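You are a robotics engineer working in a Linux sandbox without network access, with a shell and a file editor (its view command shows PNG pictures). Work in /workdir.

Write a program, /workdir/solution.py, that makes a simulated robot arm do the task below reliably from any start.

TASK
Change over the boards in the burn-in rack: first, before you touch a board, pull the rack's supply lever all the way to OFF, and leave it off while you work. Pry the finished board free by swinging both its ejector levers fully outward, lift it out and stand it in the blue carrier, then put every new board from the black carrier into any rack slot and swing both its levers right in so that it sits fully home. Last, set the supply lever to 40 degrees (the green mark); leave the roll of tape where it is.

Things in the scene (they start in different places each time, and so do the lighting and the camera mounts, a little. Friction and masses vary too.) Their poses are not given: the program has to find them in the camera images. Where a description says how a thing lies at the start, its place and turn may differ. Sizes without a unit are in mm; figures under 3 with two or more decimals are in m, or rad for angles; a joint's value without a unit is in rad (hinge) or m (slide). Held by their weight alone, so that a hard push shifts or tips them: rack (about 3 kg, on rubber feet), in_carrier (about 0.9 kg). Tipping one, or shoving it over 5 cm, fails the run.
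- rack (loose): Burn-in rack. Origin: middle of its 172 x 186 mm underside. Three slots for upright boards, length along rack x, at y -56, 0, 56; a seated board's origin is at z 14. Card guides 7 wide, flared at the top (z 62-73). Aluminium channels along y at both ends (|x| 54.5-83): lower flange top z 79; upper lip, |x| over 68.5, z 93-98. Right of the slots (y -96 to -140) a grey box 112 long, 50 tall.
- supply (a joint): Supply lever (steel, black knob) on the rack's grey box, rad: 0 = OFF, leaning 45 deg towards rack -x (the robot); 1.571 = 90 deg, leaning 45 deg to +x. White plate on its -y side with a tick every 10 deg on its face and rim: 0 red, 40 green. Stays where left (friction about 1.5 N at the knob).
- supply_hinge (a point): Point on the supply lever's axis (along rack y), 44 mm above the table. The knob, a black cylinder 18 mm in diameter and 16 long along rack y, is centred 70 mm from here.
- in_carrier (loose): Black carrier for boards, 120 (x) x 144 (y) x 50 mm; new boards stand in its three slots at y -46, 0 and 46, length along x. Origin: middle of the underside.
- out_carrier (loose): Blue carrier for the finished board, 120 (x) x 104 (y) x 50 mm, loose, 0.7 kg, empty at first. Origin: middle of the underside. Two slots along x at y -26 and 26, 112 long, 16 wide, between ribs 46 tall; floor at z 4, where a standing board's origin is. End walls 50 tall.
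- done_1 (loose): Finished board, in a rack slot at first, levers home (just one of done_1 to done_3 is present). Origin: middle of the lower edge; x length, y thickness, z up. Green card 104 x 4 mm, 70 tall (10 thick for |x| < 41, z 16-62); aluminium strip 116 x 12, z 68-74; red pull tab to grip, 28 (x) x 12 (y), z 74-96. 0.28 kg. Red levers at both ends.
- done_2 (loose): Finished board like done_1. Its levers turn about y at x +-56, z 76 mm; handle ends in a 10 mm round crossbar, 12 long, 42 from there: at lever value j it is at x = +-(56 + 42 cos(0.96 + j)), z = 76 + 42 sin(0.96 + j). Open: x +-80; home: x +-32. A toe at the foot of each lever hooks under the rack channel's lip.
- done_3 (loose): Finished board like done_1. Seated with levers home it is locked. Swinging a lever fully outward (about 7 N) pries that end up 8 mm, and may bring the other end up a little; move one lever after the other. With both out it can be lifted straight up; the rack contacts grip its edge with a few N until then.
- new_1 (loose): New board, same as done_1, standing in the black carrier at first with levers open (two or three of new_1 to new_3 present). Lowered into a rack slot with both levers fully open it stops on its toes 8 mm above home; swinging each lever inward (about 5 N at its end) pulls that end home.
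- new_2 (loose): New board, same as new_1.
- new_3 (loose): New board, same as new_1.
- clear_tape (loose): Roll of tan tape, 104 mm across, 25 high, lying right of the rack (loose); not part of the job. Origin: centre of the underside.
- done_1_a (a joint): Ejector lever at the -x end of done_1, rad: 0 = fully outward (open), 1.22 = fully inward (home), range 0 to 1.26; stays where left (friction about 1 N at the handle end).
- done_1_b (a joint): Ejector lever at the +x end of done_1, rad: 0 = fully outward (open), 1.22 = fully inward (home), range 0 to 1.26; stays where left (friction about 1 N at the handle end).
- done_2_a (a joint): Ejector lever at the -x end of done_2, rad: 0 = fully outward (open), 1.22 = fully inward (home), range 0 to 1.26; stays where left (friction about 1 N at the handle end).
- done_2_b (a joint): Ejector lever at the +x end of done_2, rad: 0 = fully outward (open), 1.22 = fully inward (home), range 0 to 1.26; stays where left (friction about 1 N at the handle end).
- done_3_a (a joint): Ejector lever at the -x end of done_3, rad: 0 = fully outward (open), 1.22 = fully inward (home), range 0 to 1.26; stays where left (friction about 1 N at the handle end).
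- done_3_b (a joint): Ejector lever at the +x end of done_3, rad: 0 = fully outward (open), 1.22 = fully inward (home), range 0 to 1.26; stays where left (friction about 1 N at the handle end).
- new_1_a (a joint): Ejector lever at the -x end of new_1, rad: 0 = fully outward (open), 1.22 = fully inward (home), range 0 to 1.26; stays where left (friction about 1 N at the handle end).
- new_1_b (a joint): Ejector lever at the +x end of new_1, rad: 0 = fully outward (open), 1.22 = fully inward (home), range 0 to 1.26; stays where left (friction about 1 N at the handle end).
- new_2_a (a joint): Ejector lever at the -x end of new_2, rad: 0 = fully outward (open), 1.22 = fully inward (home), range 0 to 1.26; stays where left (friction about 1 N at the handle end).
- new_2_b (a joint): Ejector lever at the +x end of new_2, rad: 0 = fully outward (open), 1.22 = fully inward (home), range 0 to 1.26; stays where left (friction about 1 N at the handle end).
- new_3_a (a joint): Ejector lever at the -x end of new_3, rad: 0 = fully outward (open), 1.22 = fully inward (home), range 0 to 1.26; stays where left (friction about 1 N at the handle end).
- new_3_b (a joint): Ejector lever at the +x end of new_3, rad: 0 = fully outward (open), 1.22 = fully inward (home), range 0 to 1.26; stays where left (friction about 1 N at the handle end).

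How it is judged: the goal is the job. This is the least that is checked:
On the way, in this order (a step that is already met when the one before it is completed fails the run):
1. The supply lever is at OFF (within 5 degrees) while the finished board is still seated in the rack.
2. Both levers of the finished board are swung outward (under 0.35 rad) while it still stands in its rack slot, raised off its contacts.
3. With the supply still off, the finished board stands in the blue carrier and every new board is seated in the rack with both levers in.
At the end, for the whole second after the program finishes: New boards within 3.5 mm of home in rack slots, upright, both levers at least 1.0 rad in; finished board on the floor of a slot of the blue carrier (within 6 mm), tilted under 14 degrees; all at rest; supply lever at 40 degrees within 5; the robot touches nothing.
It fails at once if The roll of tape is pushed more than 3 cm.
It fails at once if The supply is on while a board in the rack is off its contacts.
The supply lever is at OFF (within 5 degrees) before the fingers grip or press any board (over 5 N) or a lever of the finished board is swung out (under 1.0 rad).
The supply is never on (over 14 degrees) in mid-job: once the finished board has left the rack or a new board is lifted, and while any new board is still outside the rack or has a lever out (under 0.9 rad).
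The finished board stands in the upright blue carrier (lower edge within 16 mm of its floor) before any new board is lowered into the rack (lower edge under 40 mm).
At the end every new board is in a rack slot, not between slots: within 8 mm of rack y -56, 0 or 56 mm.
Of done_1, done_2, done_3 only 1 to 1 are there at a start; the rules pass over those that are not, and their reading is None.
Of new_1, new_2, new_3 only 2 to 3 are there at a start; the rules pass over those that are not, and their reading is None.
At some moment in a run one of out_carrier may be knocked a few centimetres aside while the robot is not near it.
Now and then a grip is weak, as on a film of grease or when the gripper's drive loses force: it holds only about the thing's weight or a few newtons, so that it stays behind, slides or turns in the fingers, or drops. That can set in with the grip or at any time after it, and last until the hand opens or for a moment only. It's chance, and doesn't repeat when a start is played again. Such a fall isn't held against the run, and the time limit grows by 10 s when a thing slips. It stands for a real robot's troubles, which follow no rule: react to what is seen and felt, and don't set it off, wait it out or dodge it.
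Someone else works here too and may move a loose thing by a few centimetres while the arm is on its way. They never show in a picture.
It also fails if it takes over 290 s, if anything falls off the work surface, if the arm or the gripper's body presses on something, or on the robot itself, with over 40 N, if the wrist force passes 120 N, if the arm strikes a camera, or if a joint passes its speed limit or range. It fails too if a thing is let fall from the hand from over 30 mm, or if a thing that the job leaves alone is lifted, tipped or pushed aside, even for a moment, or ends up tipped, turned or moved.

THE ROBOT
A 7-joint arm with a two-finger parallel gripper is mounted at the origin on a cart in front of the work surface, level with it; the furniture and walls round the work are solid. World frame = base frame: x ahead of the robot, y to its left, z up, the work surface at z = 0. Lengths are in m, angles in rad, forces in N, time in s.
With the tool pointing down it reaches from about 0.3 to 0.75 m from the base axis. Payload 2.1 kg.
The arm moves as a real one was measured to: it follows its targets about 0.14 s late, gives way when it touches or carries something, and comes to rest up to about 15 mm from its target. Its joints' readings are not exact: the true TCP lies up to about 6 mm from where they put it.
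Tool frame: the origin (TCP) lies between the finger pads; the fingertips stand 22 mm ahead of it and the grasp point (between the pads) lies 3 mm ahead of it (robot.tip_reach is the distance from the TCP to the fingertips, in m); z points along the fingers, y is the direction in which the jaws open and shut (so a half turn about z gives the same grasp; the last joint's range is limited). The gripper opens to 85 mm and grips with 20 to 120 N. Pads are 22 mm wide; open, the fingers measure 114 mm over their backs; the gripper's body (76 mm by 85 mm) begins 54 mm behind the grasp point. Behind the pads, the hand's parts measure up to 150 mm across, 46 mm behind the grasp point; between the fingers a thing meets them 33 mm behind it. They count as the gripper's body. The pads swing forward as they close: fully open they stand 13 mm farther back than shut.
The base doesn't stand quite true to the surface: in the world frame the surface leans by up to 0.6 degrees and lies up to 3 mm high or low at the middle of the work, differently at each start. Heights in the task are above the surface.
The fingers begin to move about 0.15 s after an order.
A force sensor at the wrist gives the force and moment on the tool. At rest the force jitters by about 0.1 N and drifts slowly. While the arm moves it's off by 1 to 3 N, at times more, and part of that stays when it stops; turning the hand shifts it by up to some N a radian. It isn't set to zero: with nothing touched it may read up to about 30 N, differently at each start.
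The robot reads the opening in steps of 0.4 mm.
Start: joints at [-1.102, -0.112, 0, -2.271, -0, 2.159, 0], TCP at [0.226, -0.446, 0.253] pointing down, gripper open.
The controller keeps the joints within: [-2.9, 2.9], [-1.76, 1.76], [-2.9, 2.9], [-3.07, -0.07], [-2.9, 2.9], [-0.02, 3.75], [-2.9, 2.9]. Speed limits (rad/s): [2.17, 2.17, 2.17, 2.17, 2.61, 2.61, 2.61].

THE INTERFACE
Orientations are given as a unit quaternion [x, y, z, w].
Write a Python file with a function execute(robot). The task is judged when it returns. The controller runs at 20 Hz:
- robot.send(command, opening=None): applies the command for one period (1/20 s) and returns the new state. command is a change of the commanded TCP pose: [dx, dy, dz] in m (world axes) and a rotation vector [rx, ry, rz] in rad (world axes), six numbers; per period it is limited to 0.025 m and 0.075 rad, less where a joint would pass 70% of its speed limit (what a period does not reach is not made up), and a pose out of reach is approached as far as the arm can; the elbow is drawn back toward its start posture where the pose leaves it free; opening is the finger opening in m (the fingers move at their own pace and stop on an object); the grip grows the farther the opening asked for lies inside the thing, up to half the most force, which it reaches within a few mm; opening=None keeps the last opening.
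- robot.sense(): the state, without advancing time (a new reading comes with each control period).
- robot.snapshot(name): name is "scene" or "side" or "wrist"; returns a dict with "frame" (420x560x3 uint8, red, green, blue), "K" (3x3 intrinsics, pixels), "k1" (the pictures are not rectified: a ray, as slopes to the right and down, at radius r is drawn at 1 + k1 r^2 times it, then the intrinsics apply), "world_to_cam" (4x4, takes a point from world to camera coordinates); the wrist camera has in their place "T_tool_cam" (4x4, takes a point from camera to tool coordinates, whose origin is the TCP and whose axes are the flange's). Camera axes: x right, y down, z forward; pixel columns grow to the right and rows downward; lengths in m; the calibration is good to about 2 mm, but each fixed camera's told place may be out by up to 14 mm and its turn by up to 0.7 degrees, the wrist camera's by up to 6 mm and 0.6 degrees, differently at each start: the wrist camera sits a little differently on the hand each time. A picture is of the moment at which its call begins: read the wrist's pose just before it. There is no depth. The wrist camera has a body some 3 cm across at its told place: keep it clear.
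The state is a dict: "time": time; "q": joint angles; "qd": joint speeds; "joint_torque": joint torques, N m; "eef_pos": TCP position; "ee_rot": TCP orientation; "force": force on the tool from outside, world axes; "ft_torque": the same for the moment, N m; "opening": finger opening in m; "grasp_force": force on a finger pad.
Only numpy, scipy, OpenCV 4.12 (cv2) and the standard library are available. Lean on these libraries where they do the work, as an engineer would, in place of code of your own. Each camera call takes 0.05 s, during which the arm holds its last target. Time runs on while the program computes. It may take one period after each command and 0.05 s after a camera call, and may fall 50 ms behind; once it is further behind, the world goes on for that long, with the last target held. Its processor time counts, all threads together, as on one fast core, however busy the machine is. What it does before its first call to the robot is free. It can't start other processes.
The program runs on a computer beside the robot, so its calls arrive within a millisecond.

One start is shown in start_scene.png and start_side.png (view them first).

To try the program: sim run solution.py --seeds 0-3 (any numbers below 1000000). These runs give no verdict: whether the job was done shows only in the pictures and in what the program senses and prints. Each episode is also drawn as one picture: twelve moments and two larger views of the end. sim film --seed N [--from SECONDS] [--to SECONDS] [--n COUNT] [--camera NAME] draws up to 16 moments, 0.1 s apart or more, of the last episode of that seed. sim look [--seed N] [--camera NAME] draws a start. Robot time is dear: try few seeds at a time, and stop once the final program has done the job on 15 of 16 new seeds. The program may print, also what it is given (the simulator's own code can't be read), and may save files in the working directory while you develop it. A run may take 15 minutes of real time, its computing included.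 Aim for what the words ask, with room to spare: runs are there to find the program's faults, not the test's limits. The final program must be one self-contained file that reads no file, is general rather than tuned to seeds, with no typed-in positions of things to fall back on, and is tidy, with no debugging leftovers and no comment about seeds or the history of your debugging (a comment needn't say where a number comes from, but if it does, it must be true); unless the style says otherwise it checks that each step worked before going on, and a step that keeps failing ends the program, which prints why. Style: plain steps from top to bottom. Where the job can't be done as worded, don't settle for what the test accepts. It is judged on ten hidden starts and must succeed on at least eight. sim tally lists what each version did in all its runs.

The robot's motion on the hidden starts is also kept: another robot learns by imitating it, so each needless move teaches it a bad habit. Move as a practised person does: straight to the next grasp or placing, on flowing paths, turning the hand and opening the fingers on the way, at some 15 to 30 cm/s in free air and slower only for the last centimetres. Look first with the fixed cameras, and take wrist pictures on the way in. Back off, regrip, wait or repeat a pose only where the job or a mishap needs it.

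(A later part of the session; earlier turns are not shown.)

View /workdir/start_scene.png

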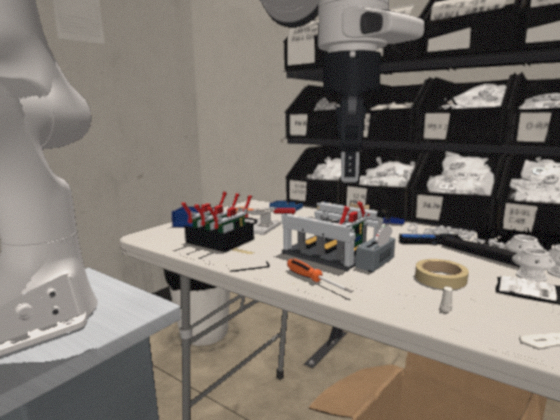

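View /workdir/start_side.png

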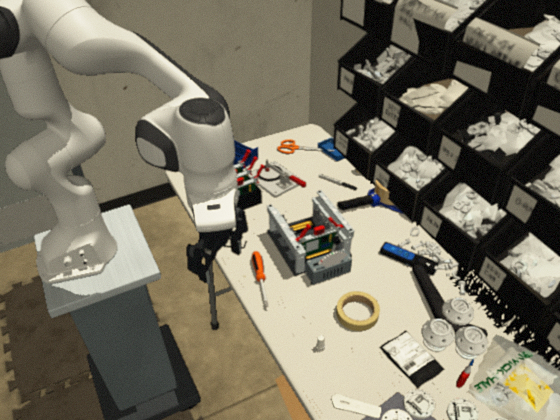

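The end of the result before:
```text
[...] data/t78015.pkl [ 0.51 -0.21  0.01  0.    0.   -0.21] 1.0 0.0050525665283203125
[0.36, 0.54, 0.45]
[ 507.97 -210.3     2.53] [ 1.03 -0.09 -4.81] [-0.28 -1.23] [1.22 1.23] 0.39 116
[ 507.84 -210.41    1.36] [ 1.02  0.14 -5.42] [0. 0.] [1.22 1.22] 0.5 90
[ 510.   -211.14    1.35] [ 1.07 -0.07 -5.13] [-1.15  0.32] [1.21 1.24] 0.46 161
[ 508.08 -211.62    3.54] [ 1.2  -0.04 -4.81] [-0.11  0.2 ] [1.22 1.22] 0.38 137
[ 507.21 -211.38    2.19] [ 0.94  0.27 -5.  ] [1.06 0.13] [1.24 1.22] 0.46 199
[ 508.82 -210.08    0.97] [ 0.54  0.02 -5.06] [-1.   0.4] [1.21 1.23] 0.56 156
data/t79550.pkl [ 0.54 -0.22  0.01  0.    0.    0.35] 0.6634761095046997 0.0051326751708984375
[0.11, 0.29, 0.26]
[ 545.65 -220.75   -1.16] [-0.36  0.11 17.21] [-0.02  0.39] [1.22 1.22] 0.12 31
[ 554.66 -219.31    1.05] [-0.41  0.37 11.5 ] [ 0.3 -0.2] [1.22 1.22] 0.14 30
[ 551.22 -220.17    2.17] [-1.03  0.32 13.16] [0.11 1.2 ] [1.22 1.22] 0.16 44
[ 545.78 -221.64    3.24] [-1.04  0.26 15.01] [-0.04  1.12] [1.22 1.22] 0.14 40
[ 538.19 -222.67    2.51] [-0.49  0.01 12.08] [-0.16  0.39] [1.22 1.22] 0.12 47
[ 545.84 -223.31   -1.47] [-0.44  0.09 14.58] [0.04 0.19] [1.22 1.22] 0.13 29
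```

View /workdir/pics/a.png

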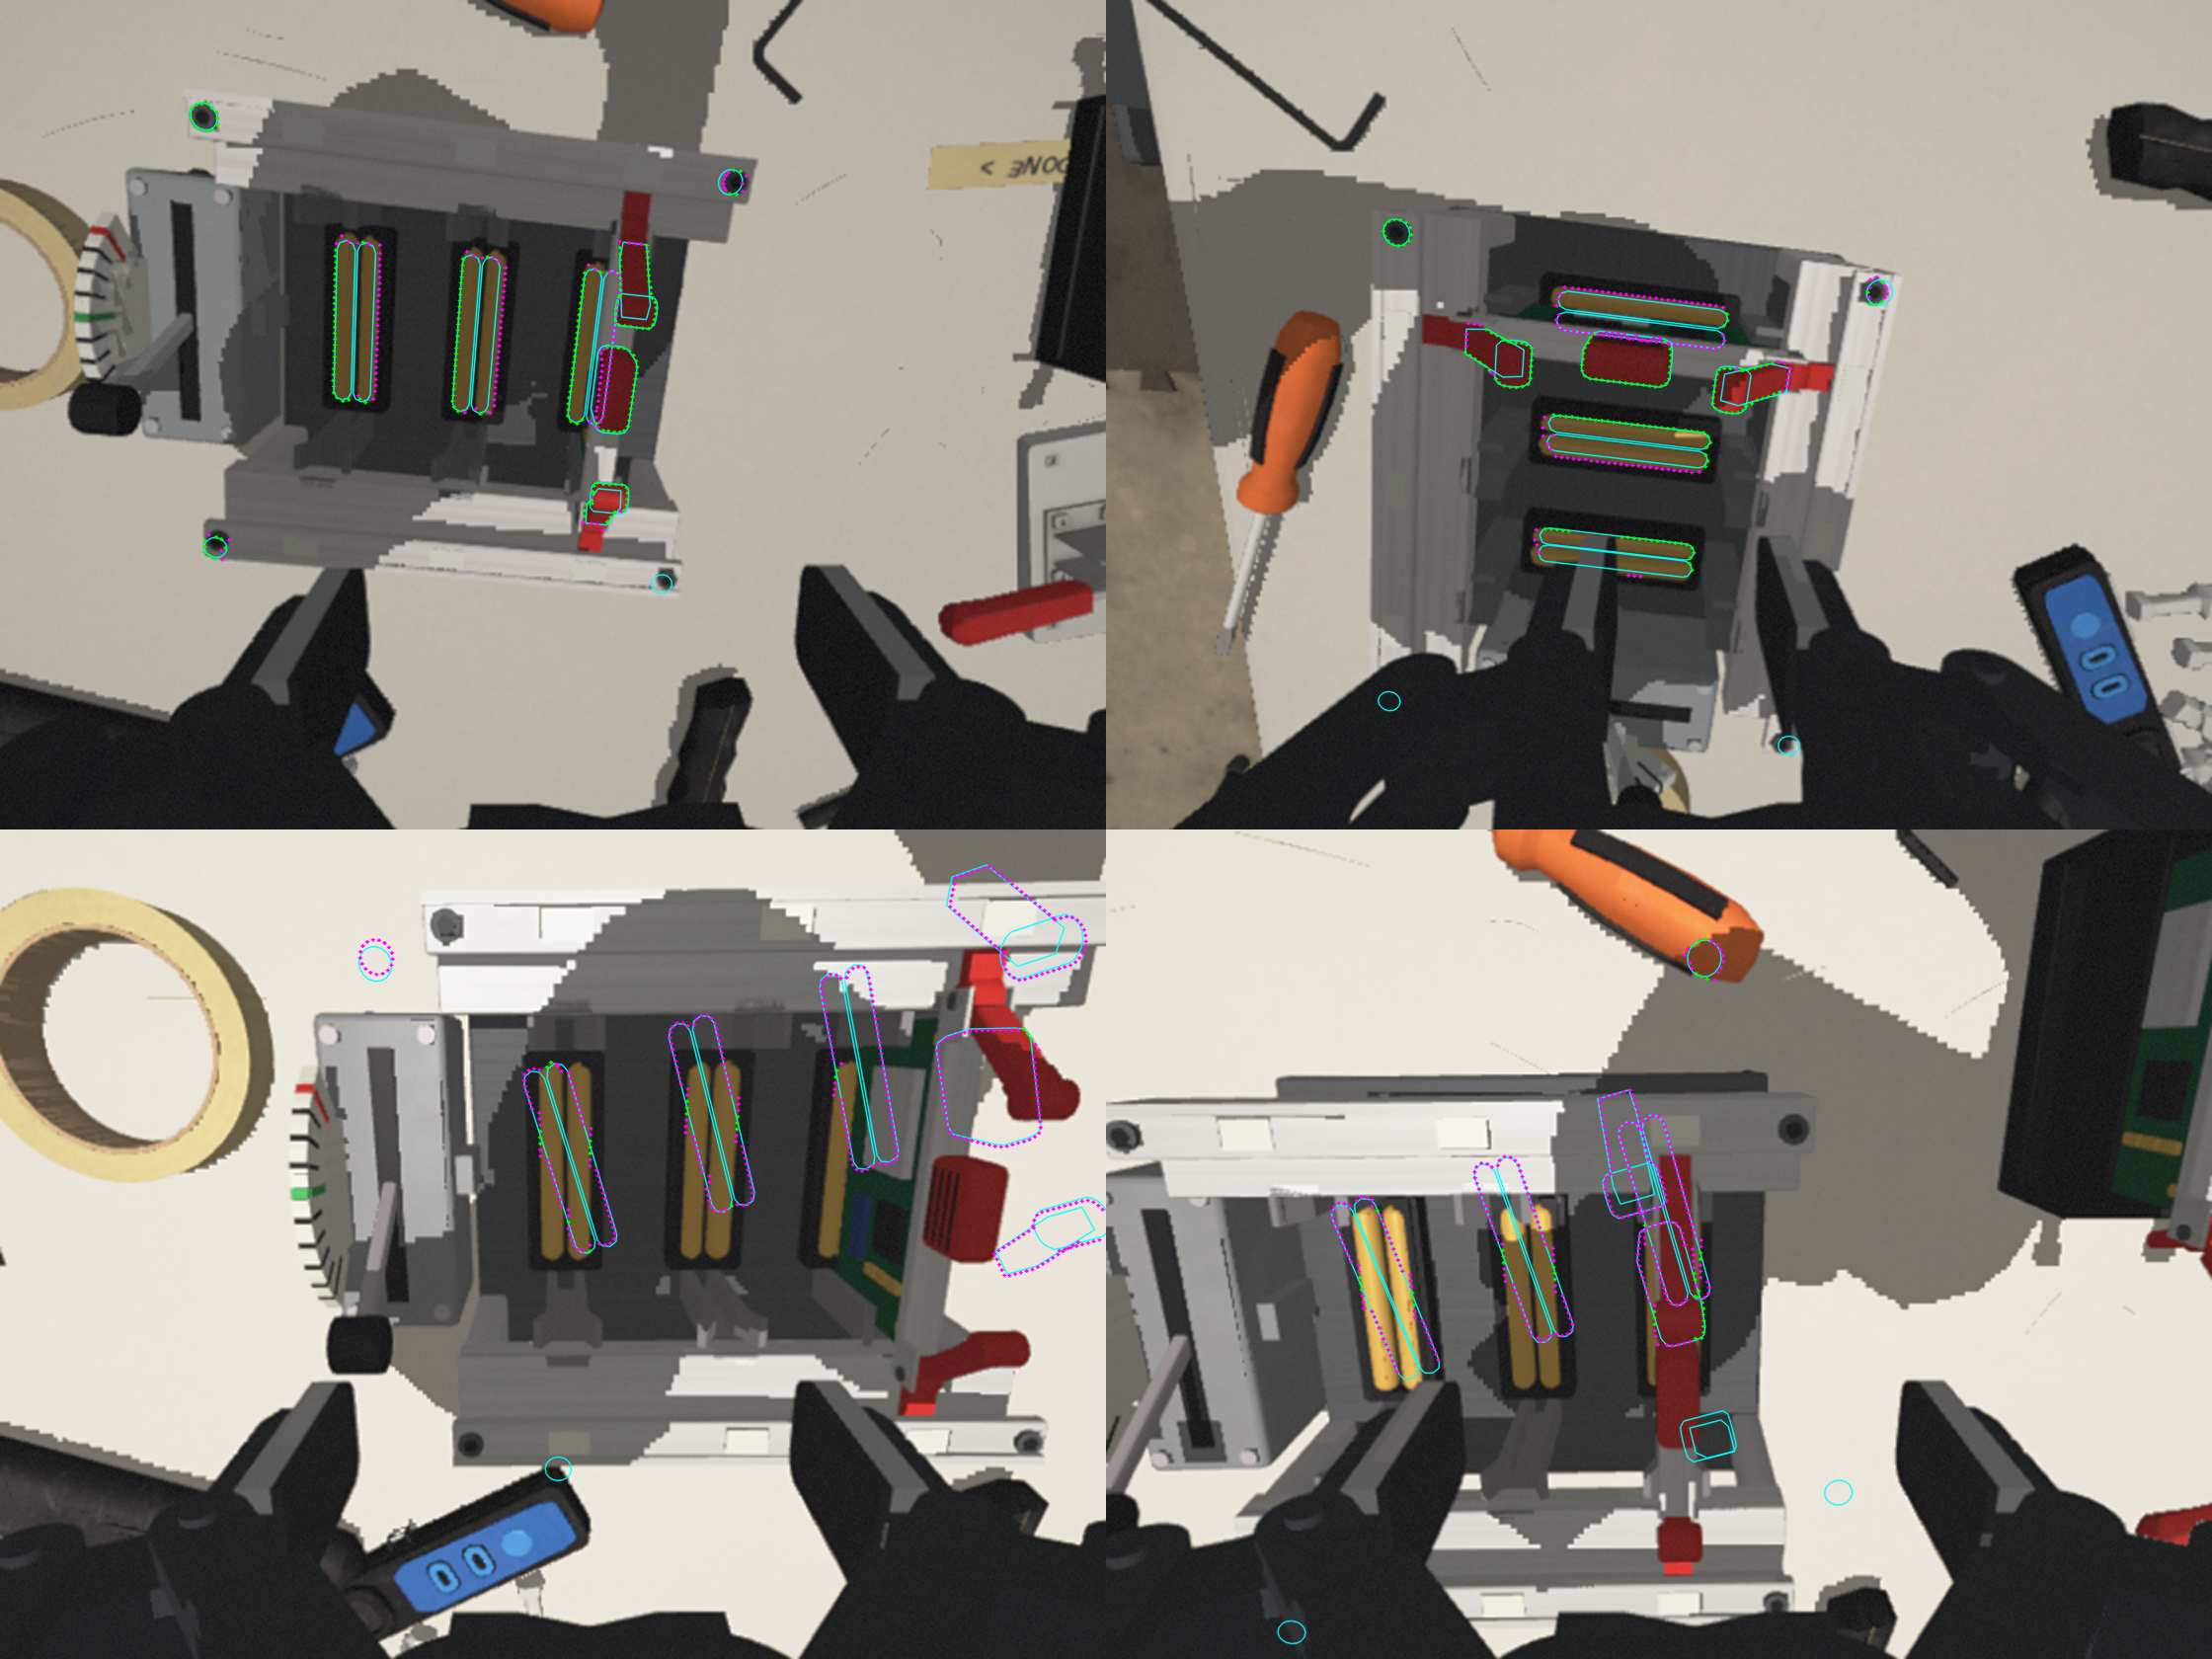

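```bash
cd /workdir; cat > dev/bund.py <<'E'
from mod import *
from scipy.optimize import least_squares
def marks(j,y=0,z=0):
    on=[(x,y,z+94) for x in(-10,0,10)]
    for s in(-1,1):
        for r in(42,42,28): on+=[(s*(56+r*np.cos(.96+j)),y,z+round(76+r*np.sin(.96+j)))]
    return [('red',1,pts(*on))]
OBS=[];ims=[]
for f in ['data/s0.pkl']+sorted(glob.glob('data/t*.pkl')):
    V=load(f);t=time.time()
    res=[search(V[1],RACK_MARKS[:1]+marks(1.22,s,14),(.54,-.26,0),.1,np.radians(np.arange(-24,25,3)),2*MM)+(s,) for s in(-56,0,56)]
    r,_,slot=max(res,key=lambda x:x[1]);print(f,[round(x[1],2) for x in res],time.time()-t)
    for i in (1,0,2,3,4,5):
        v=V[i];B=lambda x,slot=slot:matrix(x)@matrix([x[6],slot*MM+x[7],.014,0,0,0])
        model=lambda x,g=G,B=B:rack(matrix(x),g)+board(B(x),x[8],x[9],g)
        sig=np.array([.005]*3+[.01,.01,.05,.001,.001,.03,.03])
        x,q,n=fit(v,model,np.r_[r[:6],0,0,1.22,1.22],sig,reaches=(12,8,5,3,3))
        if i==1:r=x
        OBS.append([v,model,x,sig,np.r_[x[:3],0,0,x[5],0,0,1.22,1.22],f])
    for i in range(6,len(V)):
        v=V[i];c=v.W[:3,3]
        b,sc=search(v,BLUE_MARKS,(c[0],c[1],0),.2,np.radians(np.arange(0,180,6)));
        if sc>.9:
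            o=[]
            for d in(0,np.pi/2):
                model=lambda x,g=G:blue(matrix(x),g);sig=np.array([.01,.01,.004,.01,.01,.1])
                o.append(fit(v,model,b+[0,0,0,0,0,d],sig,reaches=(15,10,6,3,3)))
            x,q,n=max(o,key=lambda a:a[1]);print('blue',i,round(sc,2),x[:3]*1e3,np.degrees(x[3:]),[round(a[1],2) for a in o],n)
            if q>.4:OBS.append([v,model,x,sig,np.r_[x[:3],0,0,x[5]],f])
        b,sc=search(v,marks(0),(c[0],c[1],.004),.15,np.radians(np.arange(-24,25,3)),2*MM)
        if sc>.9:
            model=lambda x,g=G:board(matrix(x),x[6],x[7],g);sig=np.array([.005]*3+[.03,.01,.05,.02,.02])
            x,q,n=fit(v,model,np.r_[b,0,0],sig);print('new',i,round(sc,2),x[:3]*1e3,np.degrees(x[3:6]),x[6:],round(q,2),n)
            if q>.4:OBS.append([v,model,x,sig,np.r_[x[:3],0,0,x[5],0,0],f])
keys=[k for k in G if k not in('kx','ky','wx','wy','cl','cr')]
for it in range(6):
    H=np.eye(len(keys))*.3;bb=np.zeros(len(keys))
    for ob in OBS:
        v,model,x,sig,pr,f=ob;x,q,n=fit(v,model,x,sig,pr,reaches=(5,3));ob[2]=x
        if q<.3:continue
        o,d=measure(v,model(x),v.hidden,4);ok=np.isfinite(d);o,d=o[ok],d[ok]
        pix=lambda x,g:v.project(np.vstack([p for _,p in model(x,g)]));base=pix(x,G)
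        gr=np.stack([(pix(x+1e-3*sig*(np.arange(len(x))==k),G)-base)*1e3 for k in range(len(x))]+[(pix(x,{**G,k:G[k]+1e-3})-base)*1e3 for k in keys],-1)
        t=o[:,2,None,None];A=np.einsum('ni,nik->nk',o[:,5:7],gr[o[:,0].astype(int)]*(1-t)+gr[o[:,1].astype(int)]*t);w=.3/(1+(d/(1.5 if it<3 else .7))**2)
        m=len(x);Hh=A.T@(A*w[:,None]);b=A.T@(w*d);Hh[:m,:m]+=np.eye(m);b[:m]+=(pr-x)/sig;S=Hh[m:,:m]@np.linalg.inv(Hh[:m,:m]);H+=Hh[m:,m:]-S@Hh[:m,m:];bb+=b[m:]-S@b[:m]
    for k,s in zip(keys,np.linalg.solve(H,bb)):G[k]+=s
    print({k:round(float(G[k]),1) for k in G})
for ob in OBS:
    v,model,x,sig,pr,f=ob;x,q,n=fit(v,model,x,sig,pr,reaches=(5,3));print(f,x[:3]*1e3,np.degrees(x[3:6]),x[6:]*([1e3,1e3,1,1] if len(x)==10 else 1),round(q,2),n,v.sd[:3]*1e3);ob.append(draw(v,2,model(x)))
sel=[OBS[0],[o for o in OBS if len(o[2])==6][2],[o for o in OBS if len(o[2])==8][0],[o for o in OBS if len(o[2])==8][-1]]
cv2.imwrite('pics/a.png',np.vstack([np.hstack([o[-1] for o in sel[i:i+2]]) for i in (0,2)]))
E
python3 dev/bund.py
```

View /workdir/pics/a.png

```text
data/s0.pkl [1.17, 1.48, 1.82] 0.029594898223876953
new 6 0.98 [448.94  77.43   3.34] [-0.41  0.03  2.79] [-0.  0.] 0.79 101
new 7 0.96 [449.35  74.59   5.17] [-0.37  0.02  2.93] [-0.  0.] 0.8 85
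new 8 1.0 [448.88  76.51   2.58] [0.33 0.04 2.94] [0. 0.] 0.85 71
data/t20337.pkl [1.28, 1.5, 1.83] 0.028728723526000977
blue 6 0.94 [451.01 218.27  -6.5 ] [  0.05   0.02 149.05] [np.float64(0.92), np.float64(0.47)] 155
blue 7 0.95 [450.64 217.23  -4.43] [ -0.08  -0.24 148.91] [np.float64(0.74), np.float64(0.41)] 132
blue 8 0.94 [451.18 216.93   5.06] [ -0.16  -0.01 148.95] [np.float64(0.84), np.float64(0.49)] 172
data/t46418.pkl [1.28, 1.1, 0.97] 0.029683828353881836
data/t78015.pkl [0.69, 0.9, 0.9] 0.027675151824951172
new 6 1.0 [448.48  20.35   0.53] [-0.06  0.04 -3.38] [ 0. -0.] 0.74 64
data/t79550.pkl [0.86, 0.87, 0.87] 0.027336835861206055
new 6 0.98 [446.43   3.05  -0.2 ] [ 0.01  0.08 -0.  ] [0.01 0.  ] 0.79 71
{'sx': 75.4, 'sy': 86.7, 'sz': 99.0, 'sr': 4.0, 'gx': 37.9, 'gy': 5.3, 'gz': 18.8, 'gr': 4.3, 'tr': 3.7, 'ty': 5.7, 'tx': 13.8, 'tz': 96.7, 'cb': 1.4, 'cr': 5.0, 'cl': 12.0, 'ay': 4.2, 'at0': 2.6, 'at1': 3.1, 'ky': -118.0, 'kx': 0.0, 'wt': 3.1, 'rib': 36.6, 'ribz': 46.1, 'fl': 7.0, 'wy': 52.0, 'wx': 60.0}
{'sx': 74.9, 'sy': 86.8, 'sz': 99.2, 'sr': 4.0, 'gx': 38.3, 'gy': 5.4, 'gz': 19.6, 'gr': 4.3, 'tr': 4.1, 'ty': 5.7, 'tx': 13.9, 'tz': 97.1, 'cb': 1.5, 'cr': 5.0, 'cl': 12.0, 'ay': 4.2, 'at0': 2.5, 'at1': 3.2, 'ky': -118.0, 'kx': 0.0, 'wt': 2.9, 'rib': 37.1, 'ribz': 45.8, 'fl': 9.1, 'wy': 52.0, 'wx': 60.0}
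{'sx': 74.8, 'sy': 86.8, 'sz': 99.4, 'sr': 4.0, 'gx': 38.4, 'gy': 5.5, 'gz': 19.9, 'gr': 4.3, 'tr': 4.4, 'ty': 5.6, 'tx': 14.0, 'tz': 97.4, 'cb': 1.5, 'cr': 5.0, 'cl': 12.0, 'ay': 4.2, 'at0': 2.4, 'at1': 3.4, 'ky': -118.0, 'kx': 0.0, 'wt': 2.9, 'rib': 38.1, 'ribz': 45.1, 'fl': 11.0, 'wy': 52.0, 'wx': 60.0}
{'sx': 74.8, 'sy': 86.8, 'sz': 99.4, 'sr': 4.0, 'gx': 38.4, 'gy': 5.5, 'gz': 19.9, 'gr': 4.3, 'tr': 4.5, 'ty': 5.7, 'tx': 14.1, 'tz': 97.4, 'cb': 1.5, 'cr': 5.0, 'cl': 12.0, 'ay': 4.2, 'at0': 2.4, 'at1': 3.4, 'ky': -118.0, 'kx': 0.0, 'wt': 2.9, 'rib': 38.5, 'ribz': 44.5, 'fl': 11.5, 'wy': 52.0, 'wx': 60.0}
{'sx': 74.8, 'sy': 86.8, 'sz': 99.5, 'sr': 4.0, 'gx': 38.4, 'gy': 5.5, 'gz': 20.0, 'gr': 4.3, 'tr': 4.5, 'ty': 5.7, 'tx': 14.1, 'tz': 97.4, 'cb': 1.5, 'cr': 5.0, 'cl': 12.0, 'ay': 4.2, 'at0': 2.3, 'at1': 3.5, 'ky': -118.0, 'kx': 0.0, 'wt': 3.0, 'rib': 38.9, 'ribz': 43.7, 'fl': 11.9, 'wy': 52.0, 'wx': 60.0}
{'sx': 74.8, 'sy': 86.8, 'sz': 99.5, 'sr': 4.0, 'gx': 38.4, 'gy': 5.5, 'gz': 19.9, 'gr': 4.3, 'tr': 4.4, 'ty': 5.7, 'tx': 14.1, 'tz': 97.3, 'cb': 1.5, 'cr': 5.0, 'cl': 12.0, 'ay': 4.2, 'at0': 2.3, 'at1': 3.5, 'ky': -118.0, 'kx': 0.0, 'wt': 3.0, 'rib': 39.4, 'ribz': 43.0, 'fl': 12.3, 'wy': 52.0, 'wx': 60.0}
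data/s0.pkl [ 498.07 -313.27    1.37] [-0.11  0.09 -5.89] [0.17 0.02 1.22 1.22] 0.81 298 [0.4  0.22 0.63]
data/s0.pkl [ 498.05 -312.91    0.48] [ 0.03  0.07 -5.91] [0.21 0.26 1.22 1.21] 0.8 198 [0.67 0.27 1.19]
data/s0.pkl [ 498.19 -312.62    0.92] [ 0.12  0.11 -5.88] [ 0.23 -0.13  1.21  1.22] 0.76 346 [0.4  0.23 0.74]
data/s0.pkl [ 497.11 -312.12    3.05] [ 0.05  0.33 -5.86] [ 0.23 -0.2   1.23  1.22] 0.77 257 [0.42 0.37 0.92]
data/s0.pkl [ 498.75 -312.44    1.02] [ 0.12  0.04 -5.88] [ 0.16 -0.12  1.22  1.21] 0.83 403 [0.34 0.15 0.58]
data/s0.pkl [ 498.22 -313.09    1.47] [-0.15  0.11 -5.88] [0.17 0.05 1.22 1.22] 0.67 305 [0.35 0.2  0.55]
data/s0.pkl [448.95  77.8    4.11] [-0.1  -0.    2.89] [-0.  0.] 0.82 103 [0.93 1.77 1.68]
data/s0.pkl [449.38  75.02   6.52] [-0.25 -0.01  2.87] [-0. -0.] 0.86 89 [1.   1.61 2.19]
data/s0.pkl [449.08  76.38   2.3 ] [ 0.22 -0.01  2.96] [-0. -0.] 0.87 71 [1.24 1.71 2.57]
data/t20337.pkl [ 547.19 -324.77   -3.58] [-0.13 -0.3   0.6 ] [-0.01 -0.23  1.22  1.22] 0.72 376 [0.37 0.19 0.63]
data/t20337.pkl [ 546.74 -324.88   -3.82] [-0.11 -0.28  0.52] [0.06 0.03 1.22 1.22] 0.78 193 [0.68 0.23 1.01]
data/t20337.pkl [ 546.92 -325.02   -2.88] [-0.11 -0.35  0.55] [ 0.08 -0.09  1.22  1.22] 0.76 248 [0.5  0.28 0.8 ]
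data/t20337.pkl [ 547.1  -325.     -3.03] [-0.2  -0.42  0.54] [-0.03 -0.16  1.22  1.22] 0.62 239 [0.62 0.29 0.78]
data/t20337.pkl [ 546.93 -324.83   -1.58] [ 0.11 -0.14  0.57] [-0.34  0.02  1.22  1.23] 0.67 357 [0.36 0.26 0.68]
data/t20337.pkl [ 545.01 -323.1     1.92] [-0.26 -0.22  0.45] [-0.16  0.3   1.21  1.22] 0.57 125 [1.   1.14 1.76]
data/t20337.pkl [450.96 218.34  -8.69] [ -0.28   0.02 148.88] [] 0.85 155 [0.41 0.45 1.05]
data/t20337.pkl [450.82 217.22  -4.68] [ -0.1   -0.13 148.82] [] 0.99 175 [0.42 0.26 0.8 ]
data/t20337.pkl [450.8  217.27  -2.58] [  0.29  -0.18 148.78] [] 0.87 178 [0.37 0.27 0.72]
data/t46418.pkl [ 568.82 -216.54    4.27] [ 0.08  0.43 -5.11] [-0.4  -0.14  1.22  1.22] 0.46 160 [0.79 0.63 1.16]
data/t46418.pkl [ 569.46 -216.4     5.88] [-0.15 -0.18 -5.44] [-0.03  0.13  1.22  1.22] 0.74 96 [0.96 0.87 2.09]
data/t46418.pkl [ 569.6  -215.56    3.47] [-0.16 -0.12 -4.88] [-0.01  0.2   1.22  1.22] 0.76 155 [0.75 0.4  1.05]
data/t46418.pkl [ 569.94 -215.52    3.18] [-0.12 -0.2  -4.9 ] [-0.02  0.19  1.22  1.22] 0.62 115 [0.61 0.43 0.93]
data/t46418.pkl [ 569.13 -215.97    2.95] [-0.24  0.25 -4.78] [0.08 0.12 1.21 1.22] 0.67 307 [0.39 0.26 0.67]
data/t46418.pkl [ 570.3  -215.43    2.28] [-0.06 -0.   -4.99] [-0.   -0.    1.22  1.22] 0.65 82 [1.09 0.65 1.36]
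data/t78015.pkl [ 508.84 -210.97   -0.18] [ 0.4   0.17 -5.26] [0.   0.   1.22 1.22] 0.68 171 [0.5  0.79 1.38]
data/t78015.pkl [ 508.66 -209.83   -1.78] [ 0.59  0.14 -4.95] [ 0.16 -0.16  1.22  1.22] 0.71 224 [0.61 0.48 1.11]
data/t78015.pkl [ 508.51 -210.55   -1.22] [ 0.63  0.15 -5.02] [0.08 0.19 1.22 1.22] 0.74 296 [0.4  0.23 0.63]
data/t78015.pkl [ 508.55 -210.71   -1.3 ] [ 0.54  0.14 -4.88] [0.25 0.19 1.22 1.22] 0.7 330 [0.36 0.19 0.59]
data/t78015.pkl [ 508.63 -211.     -0.83] [ 0.55  0.28 -5.06] [0.09 0.1  1.22 1.22] 0.69 421 [0.29 0.16 0.42]
data/t78015.pkl [ 508.07 -210.89   -2.23] [ 0.32  0.18 -5.01] [ 0.14 -0.42  1.22  1.21] 0.82 242 [0.51 0.35 0.75]
data/t78015.pkl [448.61  19.9   -0.36] [-0.15  0.02 -3.35] [ 0. -0.] 0.78 66 [1.18 2.   2.9 ]
data/t79550.pkl [ 581.02 -282.19   -6.71] [-0.22  0.26  4.81] [0.34 0.   1.22 1.21] 0.18 66 [0.71 0.84 1.64]
data/t79550.pkl [ 580.08 -272.55   -2.18] [-0.1  -0.    4.58] [0.02 0.18 1.22 1.22] 0.42 71 [2.08 0.67 2.9 ]
data/t79550.pkl [ 581.28 -273.07   -4.37] [-0.25 -0.05  4.65] [-0.25  0.54  1.21  1.22] 0.46 109 [1.28 0.28 2.1 ]
data/t79550.pkl [ 584.24 -272.98   -3.43] [-0.36 -0.08  4.24] [-0.25  0.67  1.22  1.22] 0.35 72 [1.43 0.36 2.07]
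data/t79550.pkl [ 580.21 -284.52   -5.81] [-0.05 -0.03  4.67] [0.   0.   1.22 1.22] 0.23 103 [0.81 0.26 1.53]
data/t79550.pkl [ 582.89 -271.85   -0.07] [ 0.11 -0.06  5.98] [-0.18 -0.37  1.22  1.22] 0.41 49 [1.55 1.43 3.01]
data/t79550.pkl [446.5    2.69  -1.01] [ 0.13  0.05 -0.1 ] [ 0. -0.] 0.76 66 [1.14 1.98 2.94]
```

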